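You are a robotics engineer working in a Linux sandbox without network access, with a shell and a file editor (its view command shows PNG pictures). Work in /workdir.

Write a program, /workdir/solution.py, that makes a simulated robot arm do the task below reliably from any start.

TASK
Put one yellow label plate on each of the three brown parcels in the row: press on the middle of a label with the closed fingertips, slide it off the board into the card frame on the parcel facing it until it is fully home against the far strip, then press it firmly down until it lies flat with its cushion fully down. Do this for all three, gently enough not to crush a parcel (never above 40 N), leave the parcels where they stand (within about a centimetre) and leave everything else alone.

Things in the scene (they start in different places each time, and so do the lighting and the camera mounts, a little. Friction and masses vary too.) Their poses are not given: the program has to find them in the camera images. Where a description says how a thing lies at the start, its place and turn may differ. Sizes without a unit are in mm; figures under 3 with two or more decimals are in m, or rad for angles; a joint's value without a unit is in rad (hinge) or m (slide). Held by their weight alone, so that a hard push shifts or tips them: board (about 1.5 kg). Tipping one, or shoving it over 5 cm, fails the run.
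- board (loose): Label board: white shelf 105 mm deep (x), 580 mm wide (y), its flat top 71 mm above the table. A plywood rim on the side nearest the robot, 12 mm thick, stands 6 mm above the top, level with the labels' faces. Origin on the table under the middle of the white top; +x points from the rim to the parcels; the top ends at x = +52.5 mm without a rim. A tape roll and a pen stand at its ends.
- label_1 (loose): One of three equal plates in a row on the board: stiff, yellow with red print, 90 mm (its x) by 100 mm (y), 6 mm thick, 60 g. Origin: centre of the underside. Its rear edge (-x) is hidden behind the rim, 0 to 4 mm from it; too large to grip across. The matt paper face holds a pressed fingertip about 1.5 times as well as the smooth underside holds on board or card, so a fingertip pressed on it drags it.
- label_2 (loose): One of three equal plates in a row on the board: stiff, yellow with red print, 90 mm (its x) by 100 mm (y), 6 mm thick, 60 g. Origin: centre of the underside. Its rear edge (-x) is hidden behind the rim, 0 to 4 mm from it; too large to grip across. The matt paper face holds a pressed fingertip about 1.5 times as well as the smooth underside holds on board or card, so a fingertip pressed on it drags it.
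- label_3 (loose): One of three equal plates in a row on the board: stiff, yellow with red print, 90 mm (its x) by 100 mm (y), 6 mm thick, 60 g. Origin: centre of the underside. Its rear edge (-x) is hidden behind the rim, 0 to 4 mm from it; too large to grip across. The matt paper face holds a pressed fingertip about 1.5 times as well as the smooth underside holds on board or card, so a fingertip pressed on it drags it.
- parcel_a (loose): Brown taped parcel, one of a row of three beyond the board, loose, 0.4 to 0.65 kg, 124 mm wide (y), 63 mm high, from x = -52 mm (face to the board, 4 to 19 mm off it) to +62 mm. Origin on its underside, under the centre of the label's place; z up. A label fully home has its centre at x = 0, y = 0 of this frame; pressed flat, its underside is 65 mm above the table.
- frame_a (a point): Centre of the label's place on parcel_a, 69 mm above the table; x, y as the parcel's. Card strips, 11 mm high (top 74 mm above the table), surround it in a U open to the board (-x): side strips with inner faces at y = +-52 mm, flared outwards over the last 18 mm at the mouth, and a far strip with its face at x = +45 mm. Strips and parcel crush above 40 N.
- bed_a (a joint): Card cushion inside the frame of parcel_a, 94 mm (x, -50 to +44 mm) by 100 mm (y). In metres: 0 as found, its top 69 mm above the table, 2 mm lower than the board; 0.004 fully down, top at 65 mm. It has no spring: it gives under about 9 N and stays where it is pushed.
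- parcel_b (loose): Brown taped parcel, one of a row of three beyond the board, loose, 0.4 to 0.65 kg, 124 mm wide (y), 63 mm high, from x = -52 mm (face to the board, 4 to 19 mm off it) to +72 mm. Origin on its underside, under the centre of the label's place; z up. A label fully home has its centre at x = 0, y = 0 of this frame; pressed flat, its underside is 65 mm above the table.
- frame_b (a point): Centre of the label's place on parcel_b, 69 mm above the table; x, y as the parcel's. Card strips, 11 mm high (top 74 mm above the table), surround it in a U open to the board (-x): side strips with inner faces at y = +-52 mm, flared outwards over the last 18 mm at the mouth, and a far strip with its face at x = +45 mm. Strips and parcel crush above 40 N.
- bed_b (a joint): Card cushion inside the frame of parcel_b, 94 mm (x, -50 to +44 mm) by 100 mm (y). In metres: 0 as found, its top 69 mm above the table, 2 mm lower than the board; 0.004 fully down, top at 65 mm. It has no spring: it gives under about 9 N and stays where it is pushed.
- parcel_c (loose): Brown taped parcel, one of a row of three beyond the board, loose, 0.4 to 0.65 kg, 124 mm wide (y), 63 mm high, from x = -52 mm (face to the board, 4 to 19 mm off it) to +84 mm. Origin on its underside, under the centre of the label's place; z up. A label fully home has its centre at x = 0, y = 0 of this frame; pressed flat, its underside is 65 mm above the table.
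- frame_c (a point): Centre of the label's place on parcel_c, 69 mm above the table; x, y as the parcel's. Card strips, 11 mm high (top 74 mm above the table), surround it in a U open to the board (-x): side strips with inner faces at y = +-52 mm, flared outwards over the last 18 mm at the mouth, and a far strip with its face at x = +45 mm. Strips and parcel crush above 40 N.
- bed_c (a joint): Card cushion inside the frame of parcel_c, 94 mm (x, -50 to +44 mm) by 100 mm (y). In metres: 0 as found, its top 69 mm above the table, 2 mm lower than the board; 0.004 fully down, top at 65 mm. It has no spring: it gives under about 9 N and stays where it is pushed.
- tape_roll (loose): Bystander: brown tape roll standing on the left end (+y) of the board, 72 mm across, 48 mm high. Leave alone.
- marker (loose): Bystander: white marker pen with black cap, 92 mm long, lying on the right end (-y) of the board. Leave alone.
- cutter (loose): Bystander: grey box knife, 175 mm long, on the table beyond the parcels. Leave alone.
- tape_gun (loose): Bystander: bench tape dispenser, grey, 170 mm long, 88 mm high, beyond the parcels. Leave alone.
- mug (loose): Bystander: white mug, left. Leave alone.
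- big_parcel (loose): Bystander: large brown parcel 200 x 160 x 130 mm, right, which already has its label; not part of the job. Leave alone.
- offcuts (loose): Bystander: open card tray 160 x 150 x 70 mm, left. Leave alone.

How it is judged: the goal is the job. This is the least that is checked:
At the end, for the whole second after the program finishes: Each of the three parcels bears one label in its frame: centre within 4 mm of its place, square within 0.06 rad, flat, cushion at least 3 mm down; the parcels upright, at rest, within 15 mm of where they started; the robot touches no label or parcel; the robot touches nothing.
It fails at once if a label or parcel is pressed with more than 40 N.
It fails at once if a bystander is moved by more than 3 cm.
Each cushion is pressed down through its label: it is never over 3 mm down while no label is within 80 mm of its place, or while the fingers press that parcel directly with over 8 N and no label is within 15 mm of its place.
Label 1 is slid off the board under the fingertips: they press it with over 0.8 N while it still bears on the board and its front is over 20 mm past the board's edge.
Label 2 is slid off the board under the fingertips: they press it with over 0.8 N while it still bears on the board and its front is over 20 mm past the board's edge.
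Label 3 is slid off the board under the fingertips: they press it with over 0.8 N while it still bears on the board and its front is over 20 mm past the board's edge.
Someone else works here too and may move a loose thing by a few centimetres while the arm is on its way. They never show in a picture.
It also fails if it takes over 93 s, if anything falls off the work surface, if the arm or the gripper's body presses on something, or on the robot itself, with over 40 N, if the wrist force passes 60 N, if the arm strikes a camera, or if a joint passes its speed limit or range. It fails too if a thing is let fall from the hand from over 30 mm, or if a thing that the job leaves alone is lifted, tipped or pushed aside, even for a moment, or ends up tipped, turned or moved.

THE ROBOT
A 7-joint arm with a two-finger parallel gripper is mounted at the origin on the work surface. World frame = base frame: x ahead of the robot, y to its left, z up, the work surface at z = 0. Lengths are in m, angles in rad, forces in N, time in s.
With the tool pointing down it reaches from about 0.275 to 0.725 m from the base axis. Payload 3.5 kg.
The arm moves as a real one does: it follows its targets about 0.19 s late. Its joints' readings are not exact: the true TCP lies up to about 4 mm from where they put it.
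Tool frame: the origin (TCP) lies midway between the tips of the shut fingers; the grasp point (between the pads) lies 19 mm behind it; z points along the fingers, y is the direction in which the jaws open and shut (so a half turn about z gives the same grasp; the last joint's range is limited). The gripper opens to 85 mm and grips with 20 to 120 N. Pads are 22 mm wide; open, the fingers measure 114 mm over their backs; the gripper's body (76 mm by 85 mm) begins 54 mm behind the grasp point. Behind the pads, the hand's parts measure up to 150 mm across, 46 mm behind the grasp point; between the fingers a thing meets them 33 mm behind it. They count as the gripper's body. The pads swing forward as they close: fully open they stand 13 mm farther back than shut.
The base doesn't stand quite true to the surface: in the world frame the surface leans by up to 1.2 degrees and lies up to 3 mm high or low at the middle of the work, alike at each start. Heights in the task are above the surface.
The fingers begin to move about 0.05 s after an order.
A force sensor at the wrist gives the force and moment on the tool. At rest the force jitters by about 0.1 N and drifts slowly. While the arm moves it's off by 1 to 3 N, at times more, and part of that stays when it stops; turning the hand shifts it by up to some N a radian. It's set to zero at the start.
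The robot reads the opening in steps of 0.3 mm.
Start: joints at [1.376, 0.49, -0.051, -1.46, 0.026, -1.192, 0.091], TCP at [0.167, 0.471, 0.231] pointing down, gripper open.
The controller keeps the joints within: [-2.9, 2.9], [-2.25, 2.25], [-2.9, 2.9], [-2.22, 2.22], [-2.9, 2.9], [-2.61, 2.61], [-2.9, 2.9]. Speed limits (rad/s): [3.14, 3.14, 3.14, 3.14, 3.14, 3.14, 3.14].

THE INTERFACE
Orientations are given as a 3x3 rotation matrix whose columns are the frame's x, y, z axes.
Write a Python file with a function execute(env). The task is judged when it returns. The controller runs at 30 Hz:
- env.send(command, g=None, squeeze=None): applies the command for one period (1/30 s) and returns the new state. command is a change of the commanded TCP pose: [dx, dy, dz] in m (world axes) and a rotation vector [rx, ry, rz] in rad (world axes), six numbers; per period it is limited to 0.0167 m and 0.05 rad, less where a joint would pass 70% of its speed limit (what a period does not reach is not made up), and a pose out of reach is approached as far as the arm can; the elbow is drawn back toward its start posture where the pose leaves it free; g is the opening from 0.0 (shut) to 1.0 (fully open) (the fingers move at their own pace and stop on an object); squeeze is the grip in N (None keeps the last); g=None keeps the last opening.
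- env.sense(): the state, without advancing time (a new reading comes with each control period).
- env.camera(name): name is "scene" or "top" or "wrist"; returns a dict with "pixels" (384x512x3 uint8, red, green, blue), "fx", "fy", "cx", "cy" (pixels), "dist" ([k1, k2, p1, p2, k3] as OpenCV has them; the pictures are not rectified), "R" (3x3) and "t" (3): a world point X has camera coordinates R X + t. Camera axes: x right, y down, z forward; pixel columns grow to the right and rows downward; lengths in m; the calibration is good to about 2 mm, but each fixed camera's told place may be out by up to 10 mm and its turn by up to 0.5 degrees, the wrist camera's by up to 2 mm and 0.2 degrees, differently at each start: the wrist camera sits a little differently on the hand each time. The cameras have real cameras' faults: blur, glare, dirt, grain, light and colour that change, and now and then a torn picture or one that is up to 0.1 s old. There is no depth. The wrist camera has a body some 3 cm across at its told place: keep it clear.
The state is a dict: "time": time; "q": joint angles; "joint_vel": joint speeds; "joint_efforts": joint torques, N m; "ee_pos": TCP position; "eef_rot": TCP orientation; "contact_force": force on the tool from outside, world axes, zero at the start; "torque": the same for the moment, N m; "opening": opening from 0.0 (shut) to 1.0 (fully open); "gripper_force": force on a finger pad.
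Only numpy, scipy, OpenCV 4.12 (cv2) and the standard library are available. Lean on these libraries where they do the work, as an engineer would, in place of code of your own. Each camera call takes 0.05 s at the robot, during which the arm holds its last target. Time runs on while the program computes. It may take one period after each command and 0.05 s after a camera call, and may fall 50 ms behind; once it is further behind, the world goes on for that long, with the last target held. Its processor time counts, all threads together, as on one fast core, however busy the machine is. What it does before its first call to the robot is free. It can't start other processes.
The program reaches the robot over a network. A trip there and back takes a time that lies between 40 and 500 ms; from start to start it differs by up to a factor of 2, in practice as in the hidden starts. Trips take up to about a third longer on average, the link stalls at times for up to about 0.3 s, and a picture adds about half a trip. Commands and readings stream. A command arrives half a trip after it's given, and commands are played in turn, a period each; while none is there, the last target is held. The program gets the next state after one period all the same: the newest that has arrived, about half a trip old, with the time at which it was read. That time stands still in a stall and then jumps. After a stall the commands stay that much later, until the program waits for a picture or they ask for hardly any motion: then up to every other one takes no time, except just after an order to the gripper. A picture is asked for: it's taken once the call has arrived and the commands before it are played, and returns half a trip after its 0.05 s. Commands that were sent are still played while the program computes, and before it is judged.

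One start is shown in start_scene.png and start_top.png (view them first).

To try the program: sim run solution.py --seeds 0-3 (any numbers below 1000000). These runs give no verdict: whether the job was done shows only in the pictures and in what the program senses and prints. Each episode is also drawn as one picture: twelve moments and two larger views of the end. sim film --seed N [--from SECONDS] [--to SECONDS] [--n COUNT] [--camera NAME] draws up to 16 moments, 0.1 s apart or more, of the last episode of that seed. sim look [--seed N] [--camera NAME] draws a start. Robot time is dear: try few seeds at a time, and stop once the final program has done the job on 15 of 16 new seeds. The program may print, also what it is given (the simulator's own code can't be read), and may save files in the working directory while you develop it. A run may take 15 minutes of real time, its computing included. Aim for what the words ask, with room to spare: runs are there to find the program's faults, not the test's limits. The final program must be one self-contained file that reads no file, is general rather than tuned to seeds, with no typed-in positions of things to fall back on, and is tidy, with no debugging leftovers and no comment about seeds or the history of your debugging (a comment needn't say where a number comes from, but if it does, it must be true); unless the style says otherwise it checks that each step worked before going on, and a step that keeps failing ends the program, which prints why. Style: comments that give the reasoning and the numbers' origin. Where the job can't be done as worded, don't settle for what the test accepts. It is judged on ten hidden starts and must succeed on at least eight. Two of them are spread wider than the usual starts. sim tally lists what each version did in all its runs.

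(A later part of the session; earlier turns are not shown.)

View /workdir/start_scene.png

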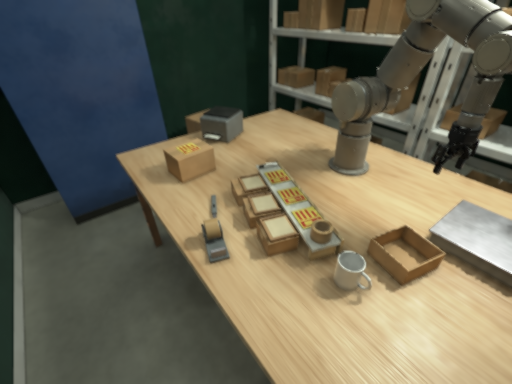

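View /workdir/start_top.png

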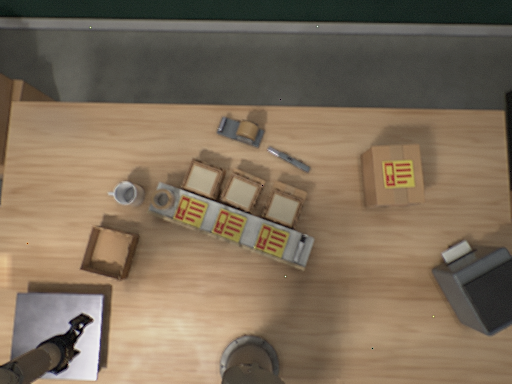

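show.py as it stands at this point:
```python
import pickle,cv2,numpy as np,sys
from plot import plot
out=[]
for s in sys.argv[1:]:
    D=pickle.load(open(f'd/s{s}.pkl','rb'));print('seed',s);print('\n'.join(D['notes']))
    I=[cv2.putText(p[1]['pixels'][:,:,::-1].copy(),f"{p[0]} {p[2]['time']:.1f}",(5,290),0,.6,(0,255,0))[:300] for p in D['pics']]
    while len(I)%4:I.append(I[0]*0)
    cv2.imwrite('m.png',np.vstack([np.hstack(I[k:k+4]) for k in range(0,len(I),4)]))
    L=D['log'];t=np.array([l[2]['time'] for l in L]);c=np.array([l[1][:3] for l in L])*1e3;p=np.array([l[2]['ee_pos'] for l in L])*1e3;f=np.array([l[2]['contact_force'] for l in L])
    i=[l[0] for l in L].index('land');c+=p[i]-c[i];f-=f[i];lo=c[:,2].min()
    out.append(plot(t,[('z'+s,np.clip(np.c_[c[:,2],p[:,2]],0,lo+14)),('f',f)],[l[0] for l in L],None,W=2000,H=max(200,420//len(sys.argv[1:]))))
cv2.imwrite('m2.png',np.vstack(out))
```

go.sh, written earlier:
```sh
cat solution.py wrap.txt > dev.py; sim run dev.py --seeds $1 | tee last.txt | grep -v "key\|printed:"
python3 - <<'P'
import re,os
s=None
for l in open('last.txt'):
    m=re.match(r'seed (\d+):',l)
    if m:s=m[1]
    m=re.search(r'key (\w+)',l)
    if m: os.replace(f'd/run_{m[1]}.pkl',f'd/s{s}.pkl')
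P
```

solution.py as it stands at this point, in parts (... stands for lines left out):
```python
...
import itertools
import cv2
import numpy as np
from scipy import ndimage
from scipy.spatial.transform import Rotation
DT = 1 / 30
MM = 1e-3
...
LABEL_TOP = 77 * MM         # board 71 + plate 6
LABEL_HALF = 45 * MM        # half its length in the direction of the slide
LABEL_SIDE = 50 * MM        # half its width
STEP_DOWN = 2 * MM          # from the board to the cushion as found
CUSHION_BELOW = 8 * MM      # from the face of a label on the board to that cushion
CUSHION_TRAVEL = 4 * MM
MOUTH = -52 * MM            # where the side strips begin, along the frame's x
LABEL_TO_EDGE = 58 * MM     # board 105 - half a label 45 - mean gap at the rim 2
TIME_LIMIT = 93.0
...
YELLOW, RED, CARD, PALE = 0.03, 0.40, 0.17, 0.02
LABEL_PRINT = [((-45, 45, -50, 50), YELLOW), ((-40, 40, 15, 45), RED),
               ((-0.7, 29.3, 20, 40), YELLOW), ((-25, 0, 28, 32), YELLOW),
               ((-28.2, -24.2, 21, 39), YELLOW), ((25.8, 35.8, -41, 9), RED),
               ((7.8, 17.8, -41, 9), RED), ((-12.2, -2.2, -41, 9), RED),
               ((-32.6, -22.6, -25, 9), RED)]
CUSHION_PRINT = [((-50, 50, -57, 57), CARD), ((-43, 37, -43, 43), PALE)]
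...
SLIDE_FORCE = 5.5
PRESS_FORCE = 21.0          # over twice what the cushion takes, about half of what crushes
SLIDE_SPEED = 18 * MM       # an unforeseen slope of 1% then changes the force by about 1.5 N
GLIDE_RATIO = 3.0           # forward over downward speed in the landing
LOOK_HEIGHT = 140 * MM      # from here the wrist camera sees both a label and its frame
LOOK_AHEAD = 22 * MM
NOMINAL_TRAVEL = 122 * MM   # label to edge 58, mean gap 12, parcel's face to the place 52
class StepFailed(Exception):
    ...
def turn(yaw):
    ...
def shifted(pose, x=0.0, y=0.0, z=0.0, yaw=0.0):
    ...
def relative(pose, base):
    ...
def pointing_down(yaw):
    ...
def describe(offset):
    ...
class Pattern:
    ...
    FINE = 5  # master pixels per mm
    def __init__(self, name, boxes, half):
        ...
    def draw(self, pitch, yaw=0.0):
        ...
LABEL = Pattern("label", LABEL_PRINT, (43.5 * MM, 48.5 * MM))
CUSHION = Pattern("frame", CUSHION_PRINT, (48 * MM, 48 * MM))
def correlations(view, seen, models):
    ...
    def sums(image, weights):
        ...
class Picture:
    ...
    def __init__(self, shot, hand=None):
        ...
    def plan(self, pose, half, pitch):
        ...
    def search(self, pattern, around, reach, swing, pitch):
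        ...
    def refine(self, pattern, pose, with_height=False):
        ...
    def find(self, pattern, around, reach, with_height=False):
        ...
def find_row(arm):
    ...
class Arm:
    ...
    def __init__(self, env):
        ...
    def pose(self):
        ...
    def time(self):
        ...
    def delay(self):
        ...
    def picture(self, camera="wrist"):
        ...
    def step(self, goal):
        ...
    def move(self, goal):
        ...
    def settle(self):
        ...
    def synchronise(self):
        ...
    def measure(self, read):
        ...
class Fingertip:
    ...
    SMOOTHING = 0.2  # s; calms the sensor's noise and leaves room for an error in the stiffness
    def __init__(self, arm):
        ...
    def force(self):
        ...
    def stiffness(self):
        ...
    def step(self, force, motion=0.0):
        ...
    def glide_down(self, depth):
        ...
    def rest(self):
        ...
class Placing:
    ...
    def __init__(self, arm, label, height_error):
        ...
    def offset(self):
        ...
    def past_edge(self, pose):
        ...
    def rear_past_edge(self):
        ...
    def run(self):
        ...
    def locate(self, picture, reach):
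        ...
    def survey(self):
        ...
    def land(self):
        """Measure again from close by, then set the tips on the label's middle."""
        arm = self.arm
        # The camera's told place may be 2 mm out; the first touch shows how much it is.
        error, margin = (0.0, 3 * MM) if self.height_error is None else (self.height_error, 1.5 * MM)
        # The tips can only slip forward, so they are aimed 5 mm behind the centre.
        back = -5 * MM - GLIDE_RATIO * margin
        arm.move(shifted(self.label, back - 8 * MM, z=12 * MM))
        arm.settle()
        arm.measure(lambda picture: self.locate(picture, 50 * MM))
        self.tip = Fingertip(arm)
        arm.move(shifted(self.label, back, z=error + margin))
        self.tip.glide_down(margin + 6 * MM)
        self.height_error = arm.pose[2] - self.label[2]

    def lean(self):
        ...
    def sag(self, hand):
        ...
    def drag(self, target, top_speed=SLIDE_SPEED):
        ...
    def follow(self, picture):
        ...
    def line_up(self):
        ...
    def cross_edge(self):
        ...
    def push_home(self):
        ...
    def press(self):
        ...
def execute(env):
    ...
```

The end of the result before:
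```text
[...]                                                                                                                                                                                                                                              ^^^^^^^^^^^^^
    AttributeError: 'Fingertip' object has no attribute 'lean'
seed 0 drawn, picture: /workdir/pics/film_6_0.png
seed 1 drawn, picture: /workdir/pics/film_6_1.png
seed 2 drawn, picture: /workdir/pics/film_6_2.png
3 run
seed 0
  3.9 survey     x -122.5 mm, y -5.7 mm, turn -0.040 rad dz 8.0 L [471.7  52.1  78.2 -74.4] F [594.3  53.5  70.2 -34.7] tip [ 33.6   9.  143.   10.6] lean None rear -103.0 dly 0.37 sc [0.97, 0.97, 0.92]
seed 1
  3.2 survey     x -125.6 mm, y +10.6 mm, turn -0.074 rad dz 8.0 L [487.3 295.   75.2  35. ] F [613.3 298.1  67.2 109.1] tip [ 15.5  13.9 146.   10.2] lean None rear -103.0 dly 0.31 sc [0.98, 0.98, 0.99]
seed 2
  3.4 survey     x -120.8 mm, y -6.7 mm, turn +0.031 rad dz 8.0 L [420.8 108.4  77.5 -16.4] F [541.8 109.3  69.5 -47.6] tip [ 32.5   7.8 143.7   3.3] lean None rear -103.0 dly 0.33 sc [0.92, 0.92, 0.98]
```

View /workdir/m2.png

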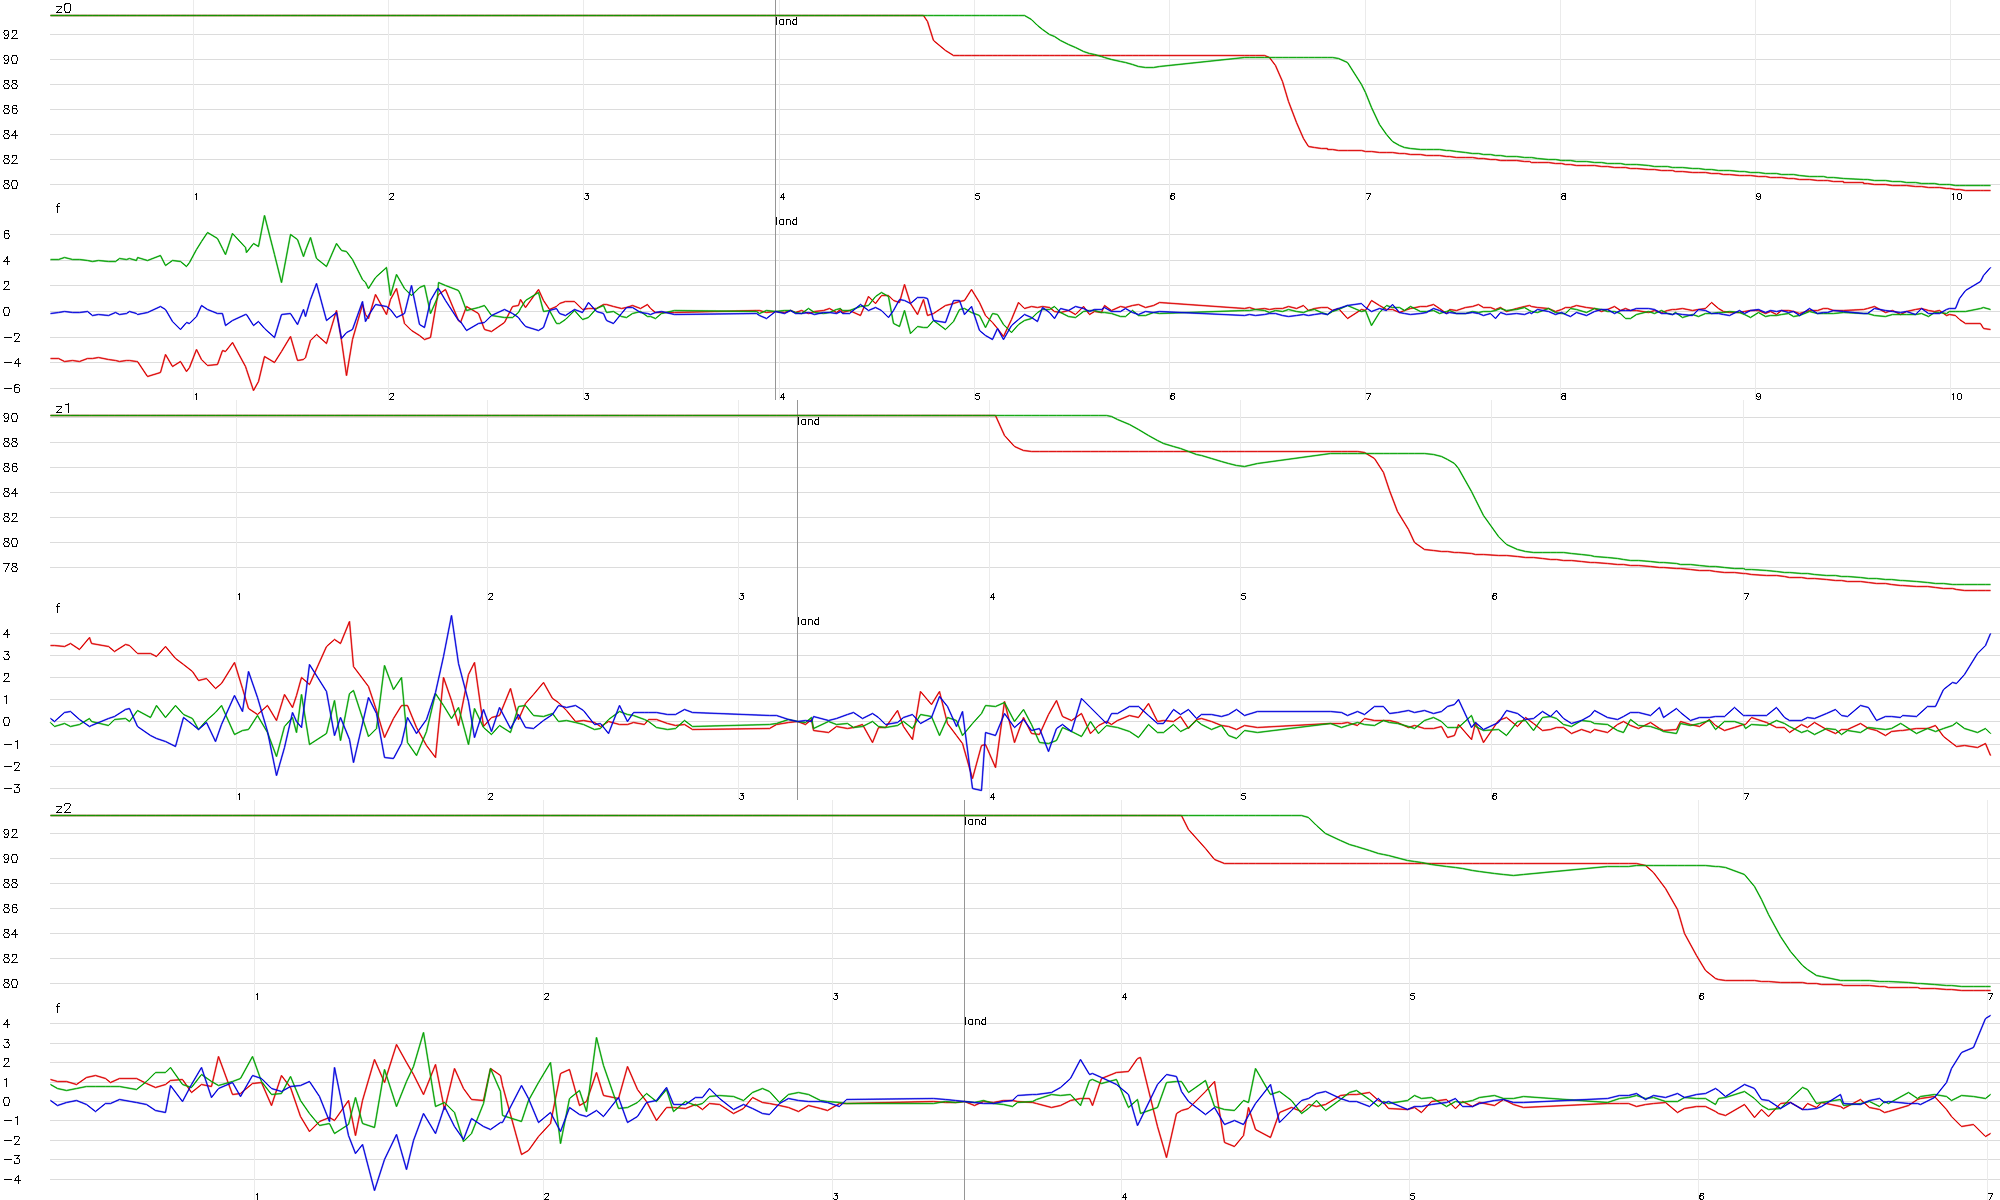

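```bash
cd /workdir; sed -i 's/self.tip and np.round(self.tip.lean()\*1e3,1)/np.round(self.lean()*1e3,1)/' wrap.txt; sed -i 's/(0.0, 3 \* MM) if/(0.0, 4.5 * MM) if/' solution.py; bash go.sh 0,2; python3 show.py 0 2
```

View /workdir/m2.png

View /workdir/m.png

```text
seed 0: stopped at 93.01 s: out of time (93.01 s, 0.06 s of it while the program computed)
  peaks (forces smoothed over 0.04 s; joint_speed as a share of its limit): {'wrist_N': 23.43, 'joint_speed': 0.28}
    Label 1 is home (x +1.1 mm, y -0.5 mm, turn +0.010 rad), pressed down 4.0 mm
    Trying again: no label is in sight where one should be
    Label 2 is home (x -0.4 mm, y -0.2 mm, turn -0.001 rad), pressed down 4.1 mm
seed 2: ran (93.16 s, 0.12 s of it while the program computed)
  peaks (forces smoothed over 0.04 s; joint_speed as a share of its limit): {'wrist_N': 22.51, 'joint_speed': 0.25}
    Trying again: the label stops short of home (x -1.4 mm, y -0.4 mm, turn -0.001 rad)
    Label 1 is home (x -0.9 mm, y -0.8 mm, turn -0.001 rad), pressed down 4.0 mm
    Label 2 is home (x -1.2 mm, y -0.6 mm, turn +0.005 rad), pressed down 4.2 mm
    Label 3 is home (x -1.0 mm, y +0.9 mm, turn -0.004 rad), pressed down 4.3 mm
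seed 0 drawn, picture: /workdir/pics/film_8_0.png
seed 2 drawn, picture: /workdir/pics/film_8_2.png
2 run
seed 0
  3.9 survey     x -122.5 mm, y -5.7 mm, turn -0.040 rad dz 8.0 L [471.7  52.1  78.2 -74.4] F [594.3  53.5  70.2 -34.7] tip [ 33.6   9.  143.   10.6] lean None rear -103.0 dly 0.37 sc [0.97, 0.97, 0.92]
seed 2
  3.5 survey     x -120.8 mm, y -6.7 mm, turn +0.031 rad dz 8.0 L [420.8 108.4  77.6 -16.3] F [541.8 109.3  69.6 -47.7] tip [ 32.4   7.8 143.6   3.2] lean [0. 0.] rear -103.0 dly 0.33 sc [0.92, 0.92, 0.98]
  8.4 land       x -121.0 mm, y -5.9 mm, turn +0.029 rad dz 8.0 L [420.6 108.7  77.2 -20.3] F [541.7 108.7  69.2 -49.5] tip [-12.7  -0.1   2.6  -0.2] lean [0. 0.] rear -103.0 dly 0.33 sc [0.96, 0.96, 0.99]
 10.5 line_up    x -99.3 mm, y -0.4 mm, turn +0.002 rad dz 7.7 L [442.4 113.3  76.9 -48.1] F [541.6 108.8  69.2 -49.6] tip [-13.   -0.3   2.5  -1.6] lean [-8.  -1.7] rear -82.7 dly 0.34 sc [0.96, 0.98]
 17.7 cross_edge x -17.0 mm, y +0.1 mm, turn +0.024 rad dz 4.8 L [524.7 109.7  73.9 -25.2] F [541.6 108.8  69.2 -49.6] tip [ -8.3   0.2   2.5 -25.7] lean [-11.4  -1.8] rear 0.8 dly 0.33 sc [0.99]
 25.0 push_home  x -1.4 mm, y -0.4 mm, turn -0.001 rad dz 2.4 L [540.2 108.4  71.6 -50.4] F [541.6 108.8  69.2 -49.6] tip [  1.3   0.7   2.6 -35.1] lean [-11.4  -1.8] rear 15.1 dly 0.34 sc [0.98, 0.98, 0.98]
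 27.4 survey     x -1.0 mm, y -1.0 mm, turn +0.001 rad dz 2.8 L [540.5 107.9  72.  -48.5] F [541.6 108.8  69.2 -49.6] tip [ 21.7   0.5 139.6  -1.8] lean [-11.4  -1.8] rear 15.6 dly 0.33 sc [0.97, 0.97]
 32.4 land       x -1.1 mm, y -0.9 mm, turn -0.000 rad dz 3.5 L [540.5 108.   72.7 -49.7] F [541.6 108.8  69.2 -49.6] tip [-1.7 -0.1  1.6 -0.4] lean [-11.4  -1.8] rear 15.5 dly 0.34 sc [0.98, 0.98]
 33.6 push_home  x -0.7 mm, y -0.5 mm, turn -0.006 rad dz 3.3 L [540.9 108.3  72.4 -55.1] F [541.6 108.8  69.2 -49.6] tip [3.4 0.1 1.6 6.1] lean [-11.4  -1.8] rear 15.6 dly 0.34 sc [0.98]
 37.1 press      x -0.9 mm, y -0.8 mm, turn -0.001 rad dz 1.4 L [540.7 108.   70.6 -50.9] F [541.6 108.8  69.2 -49.6] tip [-21.2   0.7  26.8   0.2] lean [-11.4  -1.8] rear 15.6 dly 0.34 sc [0.99]
 39.7 survey     x -121.0 mm, y +5.9 mm, turn -0.048 rad dz 8.0 L [418.8 -38.8  79.7 -32.1] F [540.  -42.8  71.7  16.3] tip [ 33.    4.2 137.5  19.1] lean [0. 0.] rear -103.0 dly 0.33 sc [0.96, 0.97, 0.98]
 44.6 land       x -121.1 mm, y +6.2 mm, turn -0.047 rad dz 8.0 L [418.6 -38.6  80.1 -31.4] F [539.8 -42.8  72.1  15.6] tip [-4.8  0.1  1.5  0.5] lean [0. 0.] rear -103.0 dly 0.34 sc [0.96, 0.97, 1.0]
 46.7 line_up    x -99.9 mm, y +0.9 mm, turn +0.003 rad dz 7.8 L [440.  -43.4  79.9  18.4] F [539.9 -42.9  72.1  15.2] tip [-5.1 -0.1  1.4 -3.4] lean [-3.9  0.9] rear -83.9 dly 0.33 sc [0.97, 0.99]
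 53.4 cross_edge x -15.9 mm, y +0.2 mm, turn -0.005 rad dz 4.9 L [524.1 -42.9  76.9  10.2] F [539.9 -42.9  72.1  15.2] tip [-0.2 -0.7  1.4  3.1] lean [-9.9 -2.2] rear 0.5 dly 0.33 sc [0.99]
 56.5 push_home  x -1.1 mm, y -0.4 mm, turn +0.004 rad dz 4.0 L [538.8 -43.2  76.1  19.5] F [539.9 -42.9  72.1  15.2] tip [ 1.1 -0.8  1.4 -2. ] lean [-9.9 -2.2] rear 14.8 dly 0.33 sc [0.98]
 61.5 press      x -1.2 mm, y -0.6 mm, turn +0.005 rad dz 0.6 L [538.8 -43.4  72.7  19.8] F [539.9 -42.9  72.1  15.2] tip [-22.   -0.   26.4  -1.6] lean [-9.9 -2.2] rear 14.7 dly 0.33 sc [0.99]
 63.7 survey     x -125.9 mm, y +7.0 mm, turn -0.062 rad dz 8.0 L [ 417.6 -184.1   80.4  -34.8] F [ 543.6 -187.8   72.4   26.9] tip [ 30.9   3.3 136.5  24.3] lean [0. 0.] rear -103.0 dly 0.33 sc [0.97, 0.98, 0.99]
 68.1 land       x -125.8 mm, y +6.9 mm, turn -0.060 rad dz 8.0 L [ 417.6 -183.9   81.7  -34.5] F [ 543.5 -187.6   73.7   25.6] tip [-5.6 -0.2  1.7 -0.6] lean [0. 0.] rear -103.0 dly 0.33 sc [0.97, 0.98, 1.0]
 73.0 line_up    x -99.3 mm, y +1.0 mm, turn +0.008 rad dz 7.8 L [ 444.2 -189.3   81.4   34.2] F [ 543.6 -187.8   73.7   25.8] tip [-6.1 -0.3  1.7 -7.9] lean [-7.3  0.9] rear -79.5 dly 0.33 sc [0.97, 0.99, 0.97, 0.99]
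 79.2 cross_edge x -22.8 mm, y -1.5 mm, turn +0.024 rad dz 5.8 L [ 520.8 -189.8   79.5   49.8] F [ 543.6 -187.8   73.7   25.8] tip [ -1.5  -1.6   1.6 -36. ] lean [-8.9 -3.1] rear -3.7 dly 0.33 sc [0.98]
 85.0 push_home  x -1.1 mm, y +0.7 mm, turn -0.002 rad dz 4.5 L [ 542.5 -187.1   78.2   23.9] F [ 543.6 -187.8   73.7   25.8] tip [ 11.9  -1.3   1.7 -71.7] lean [-8.9 -3.1] rear 19.1 dly 0.33 sc [0.98, 0.98, 0.99]
 89.8 press      x -1.0 mm, y +0.9 mm, turn -0.004 rad dz 0.4 L [ 542.5 -186.9   74.    21.7] F [ 543.6 -187.8   73.7   25.8] tip [-13.2  -0.1  26.2 -70.6] lean [-8.9 -3.1] rear 19.3 dly 0.33 sc [0.99]
```

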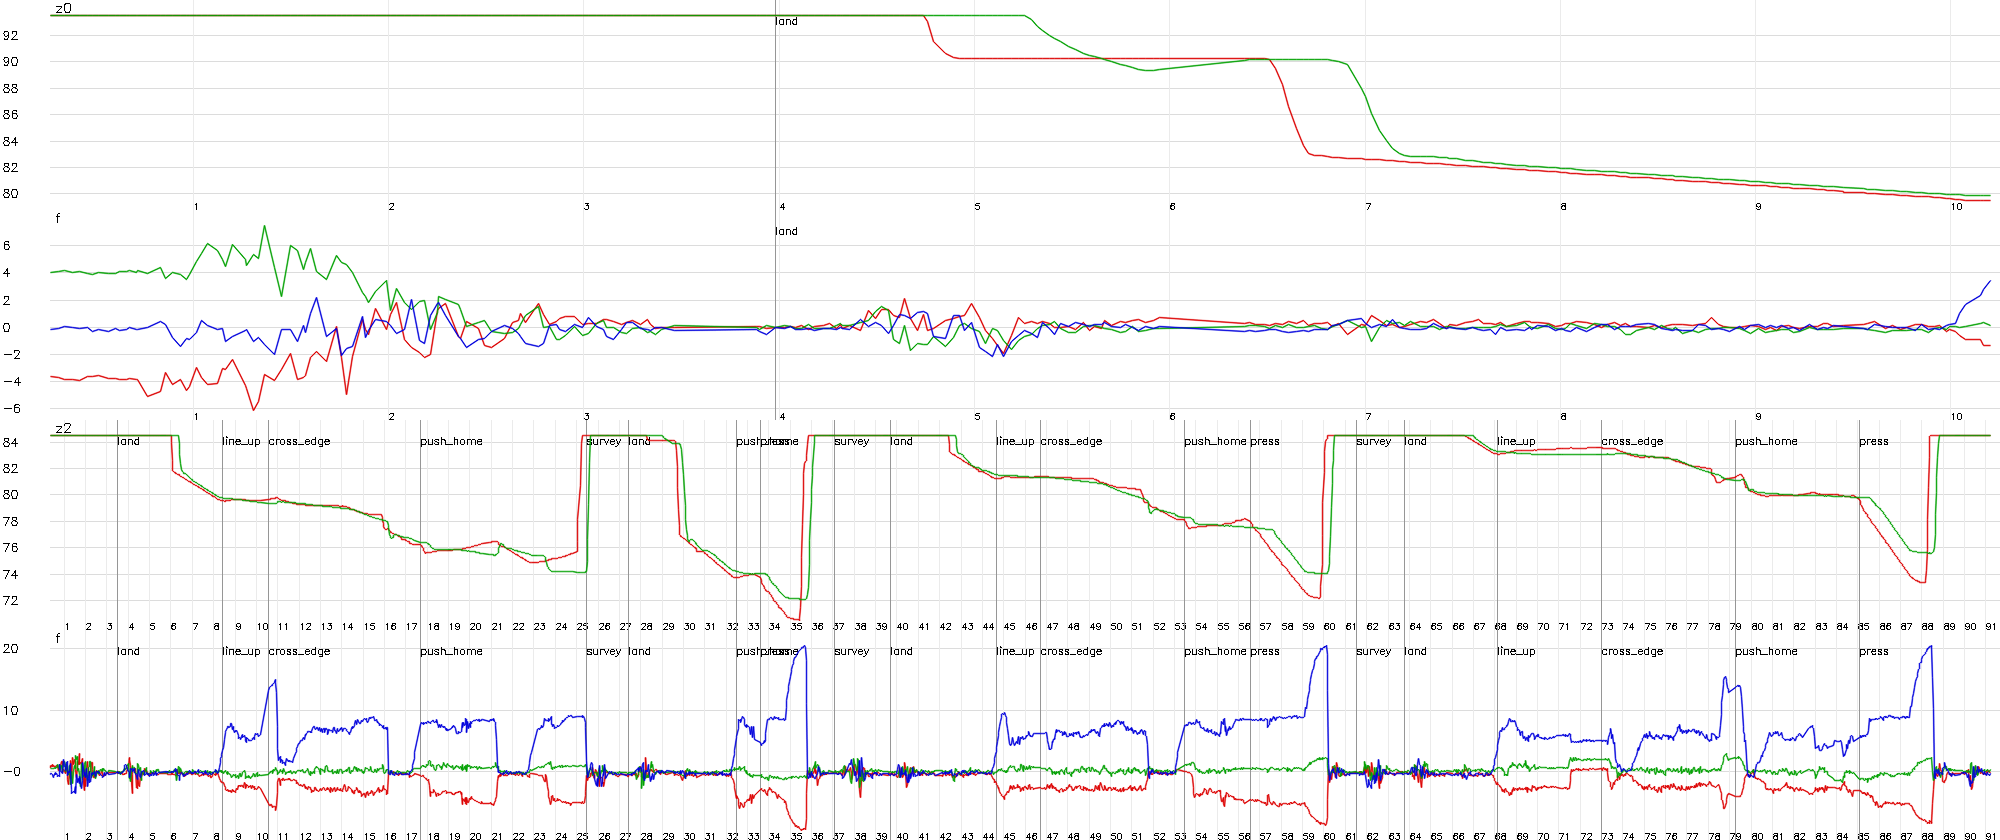

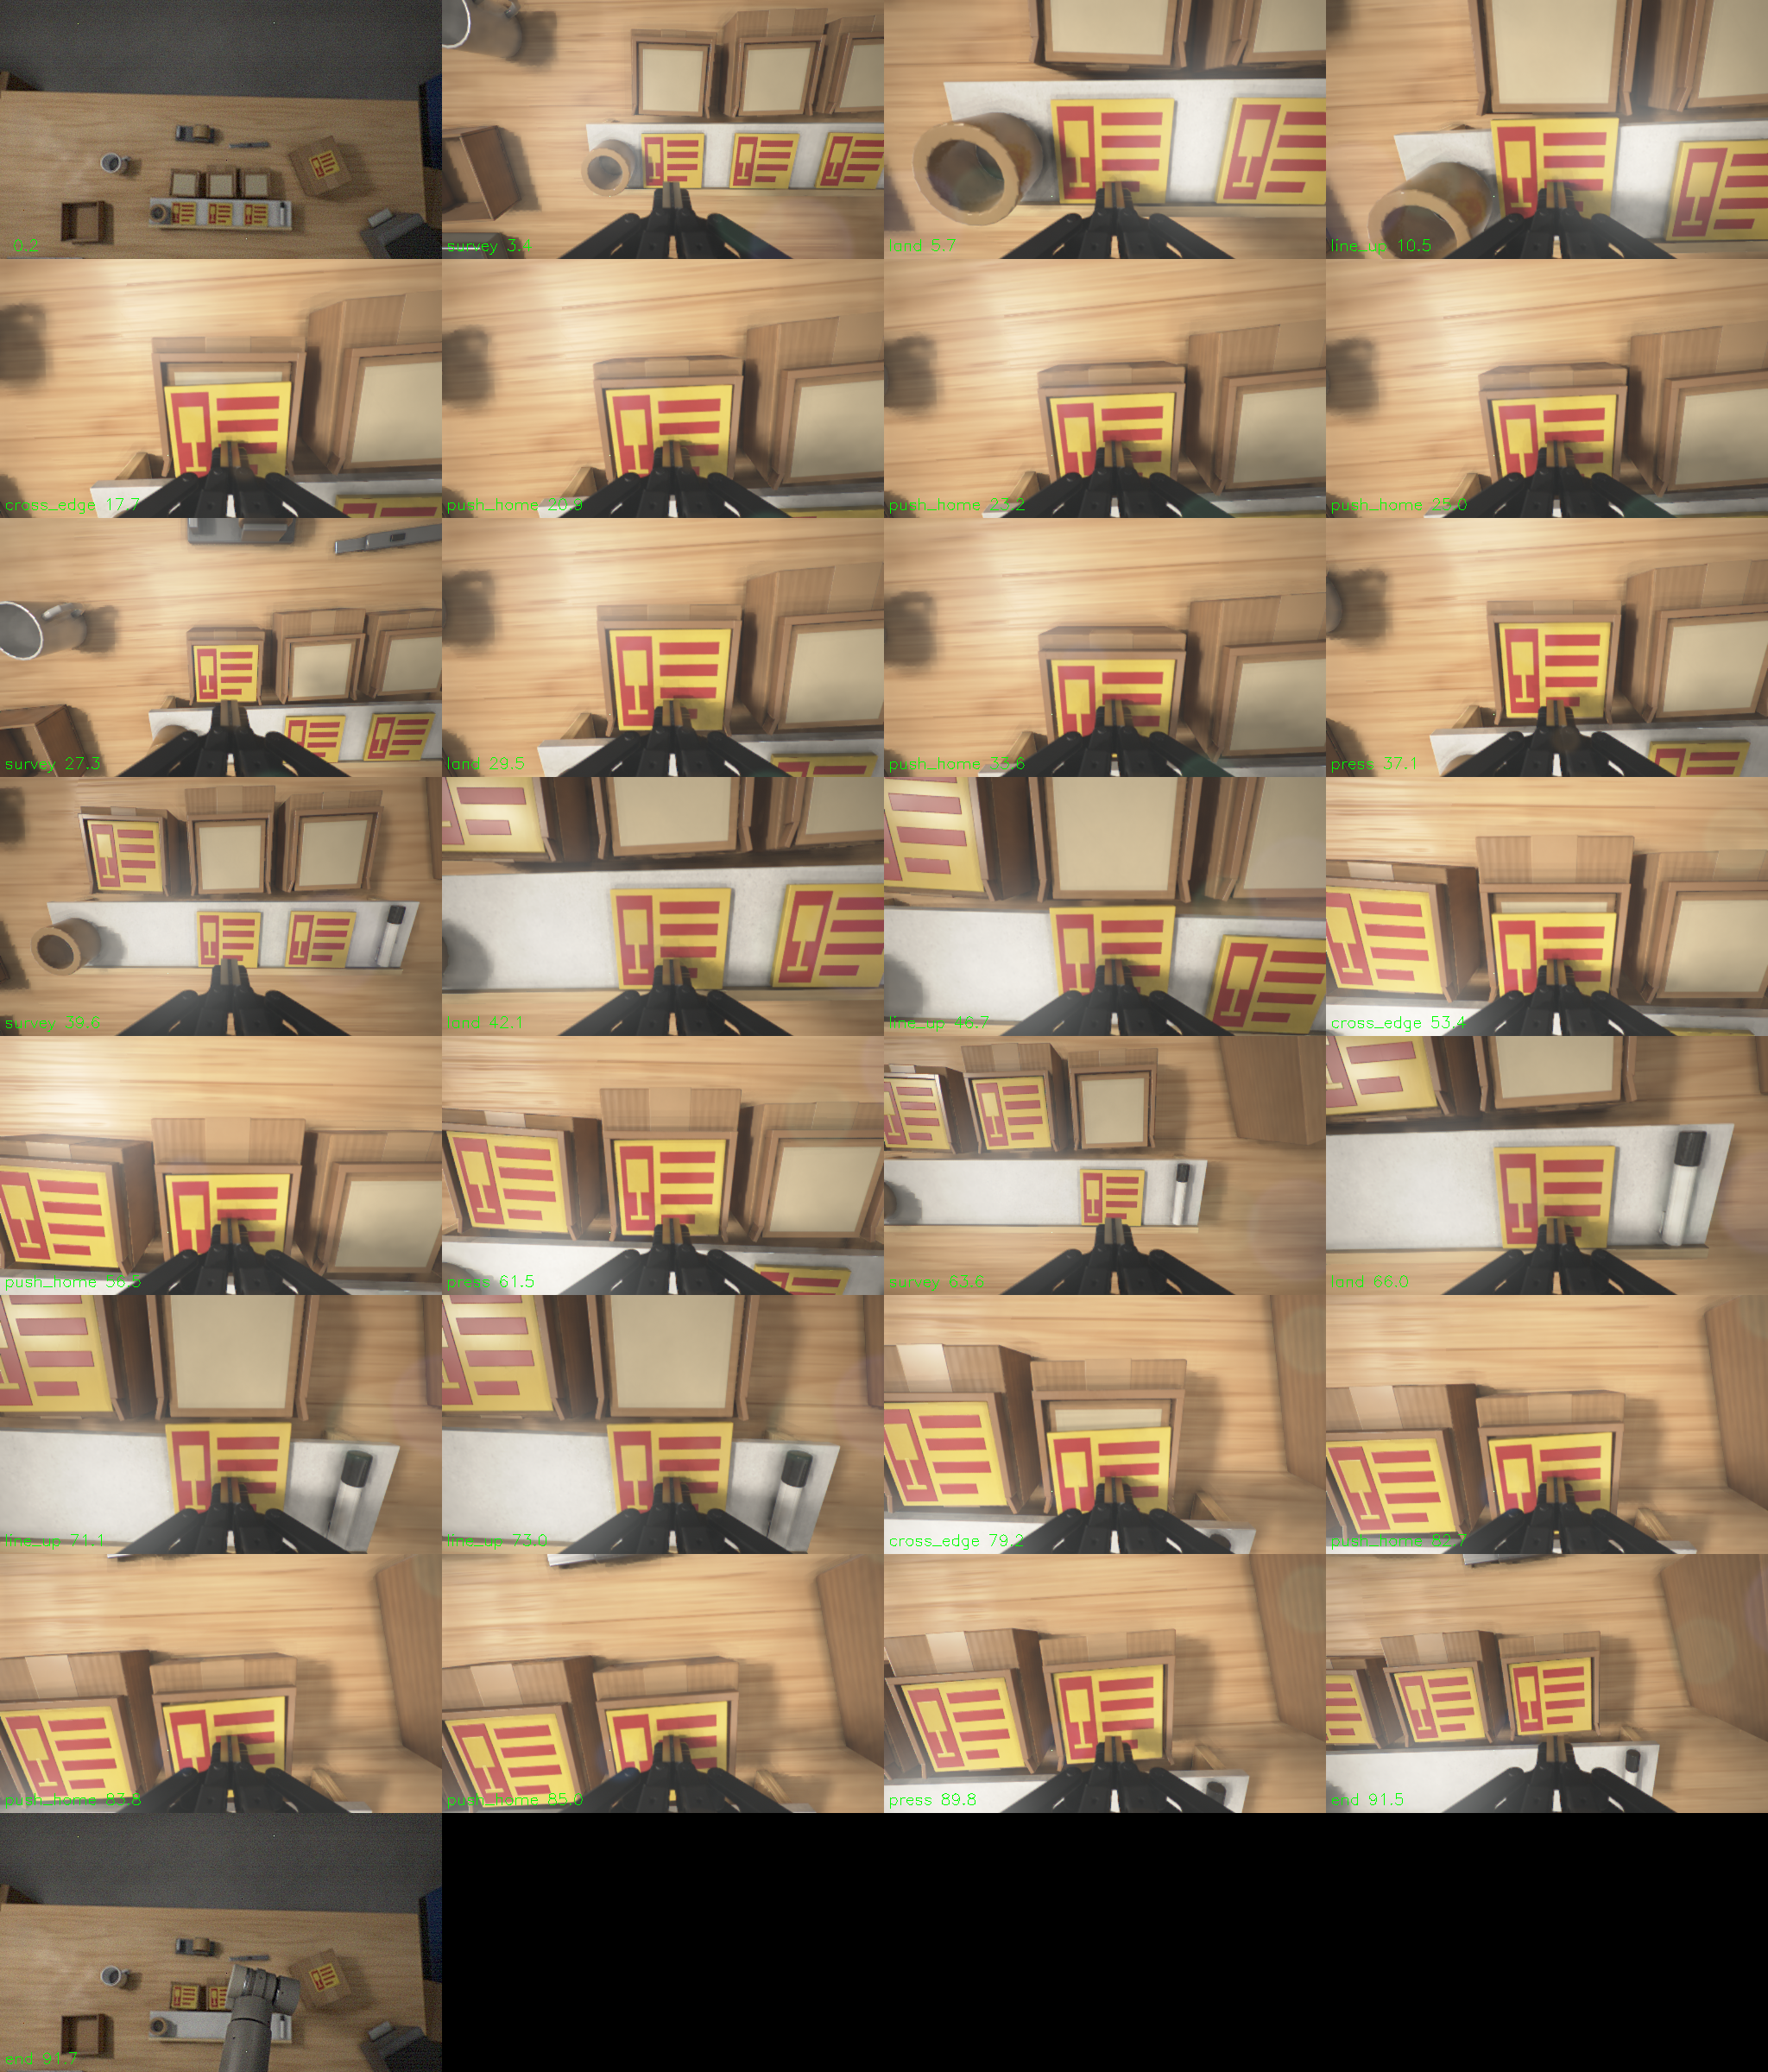

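```bash
cd /workdir; f=$(sim film --seed 0 --from 26 --to 71 --n 16 --camera wrist | grep -o '/workdir.*png'); cp $f m.png
```

View /workdir/m.png

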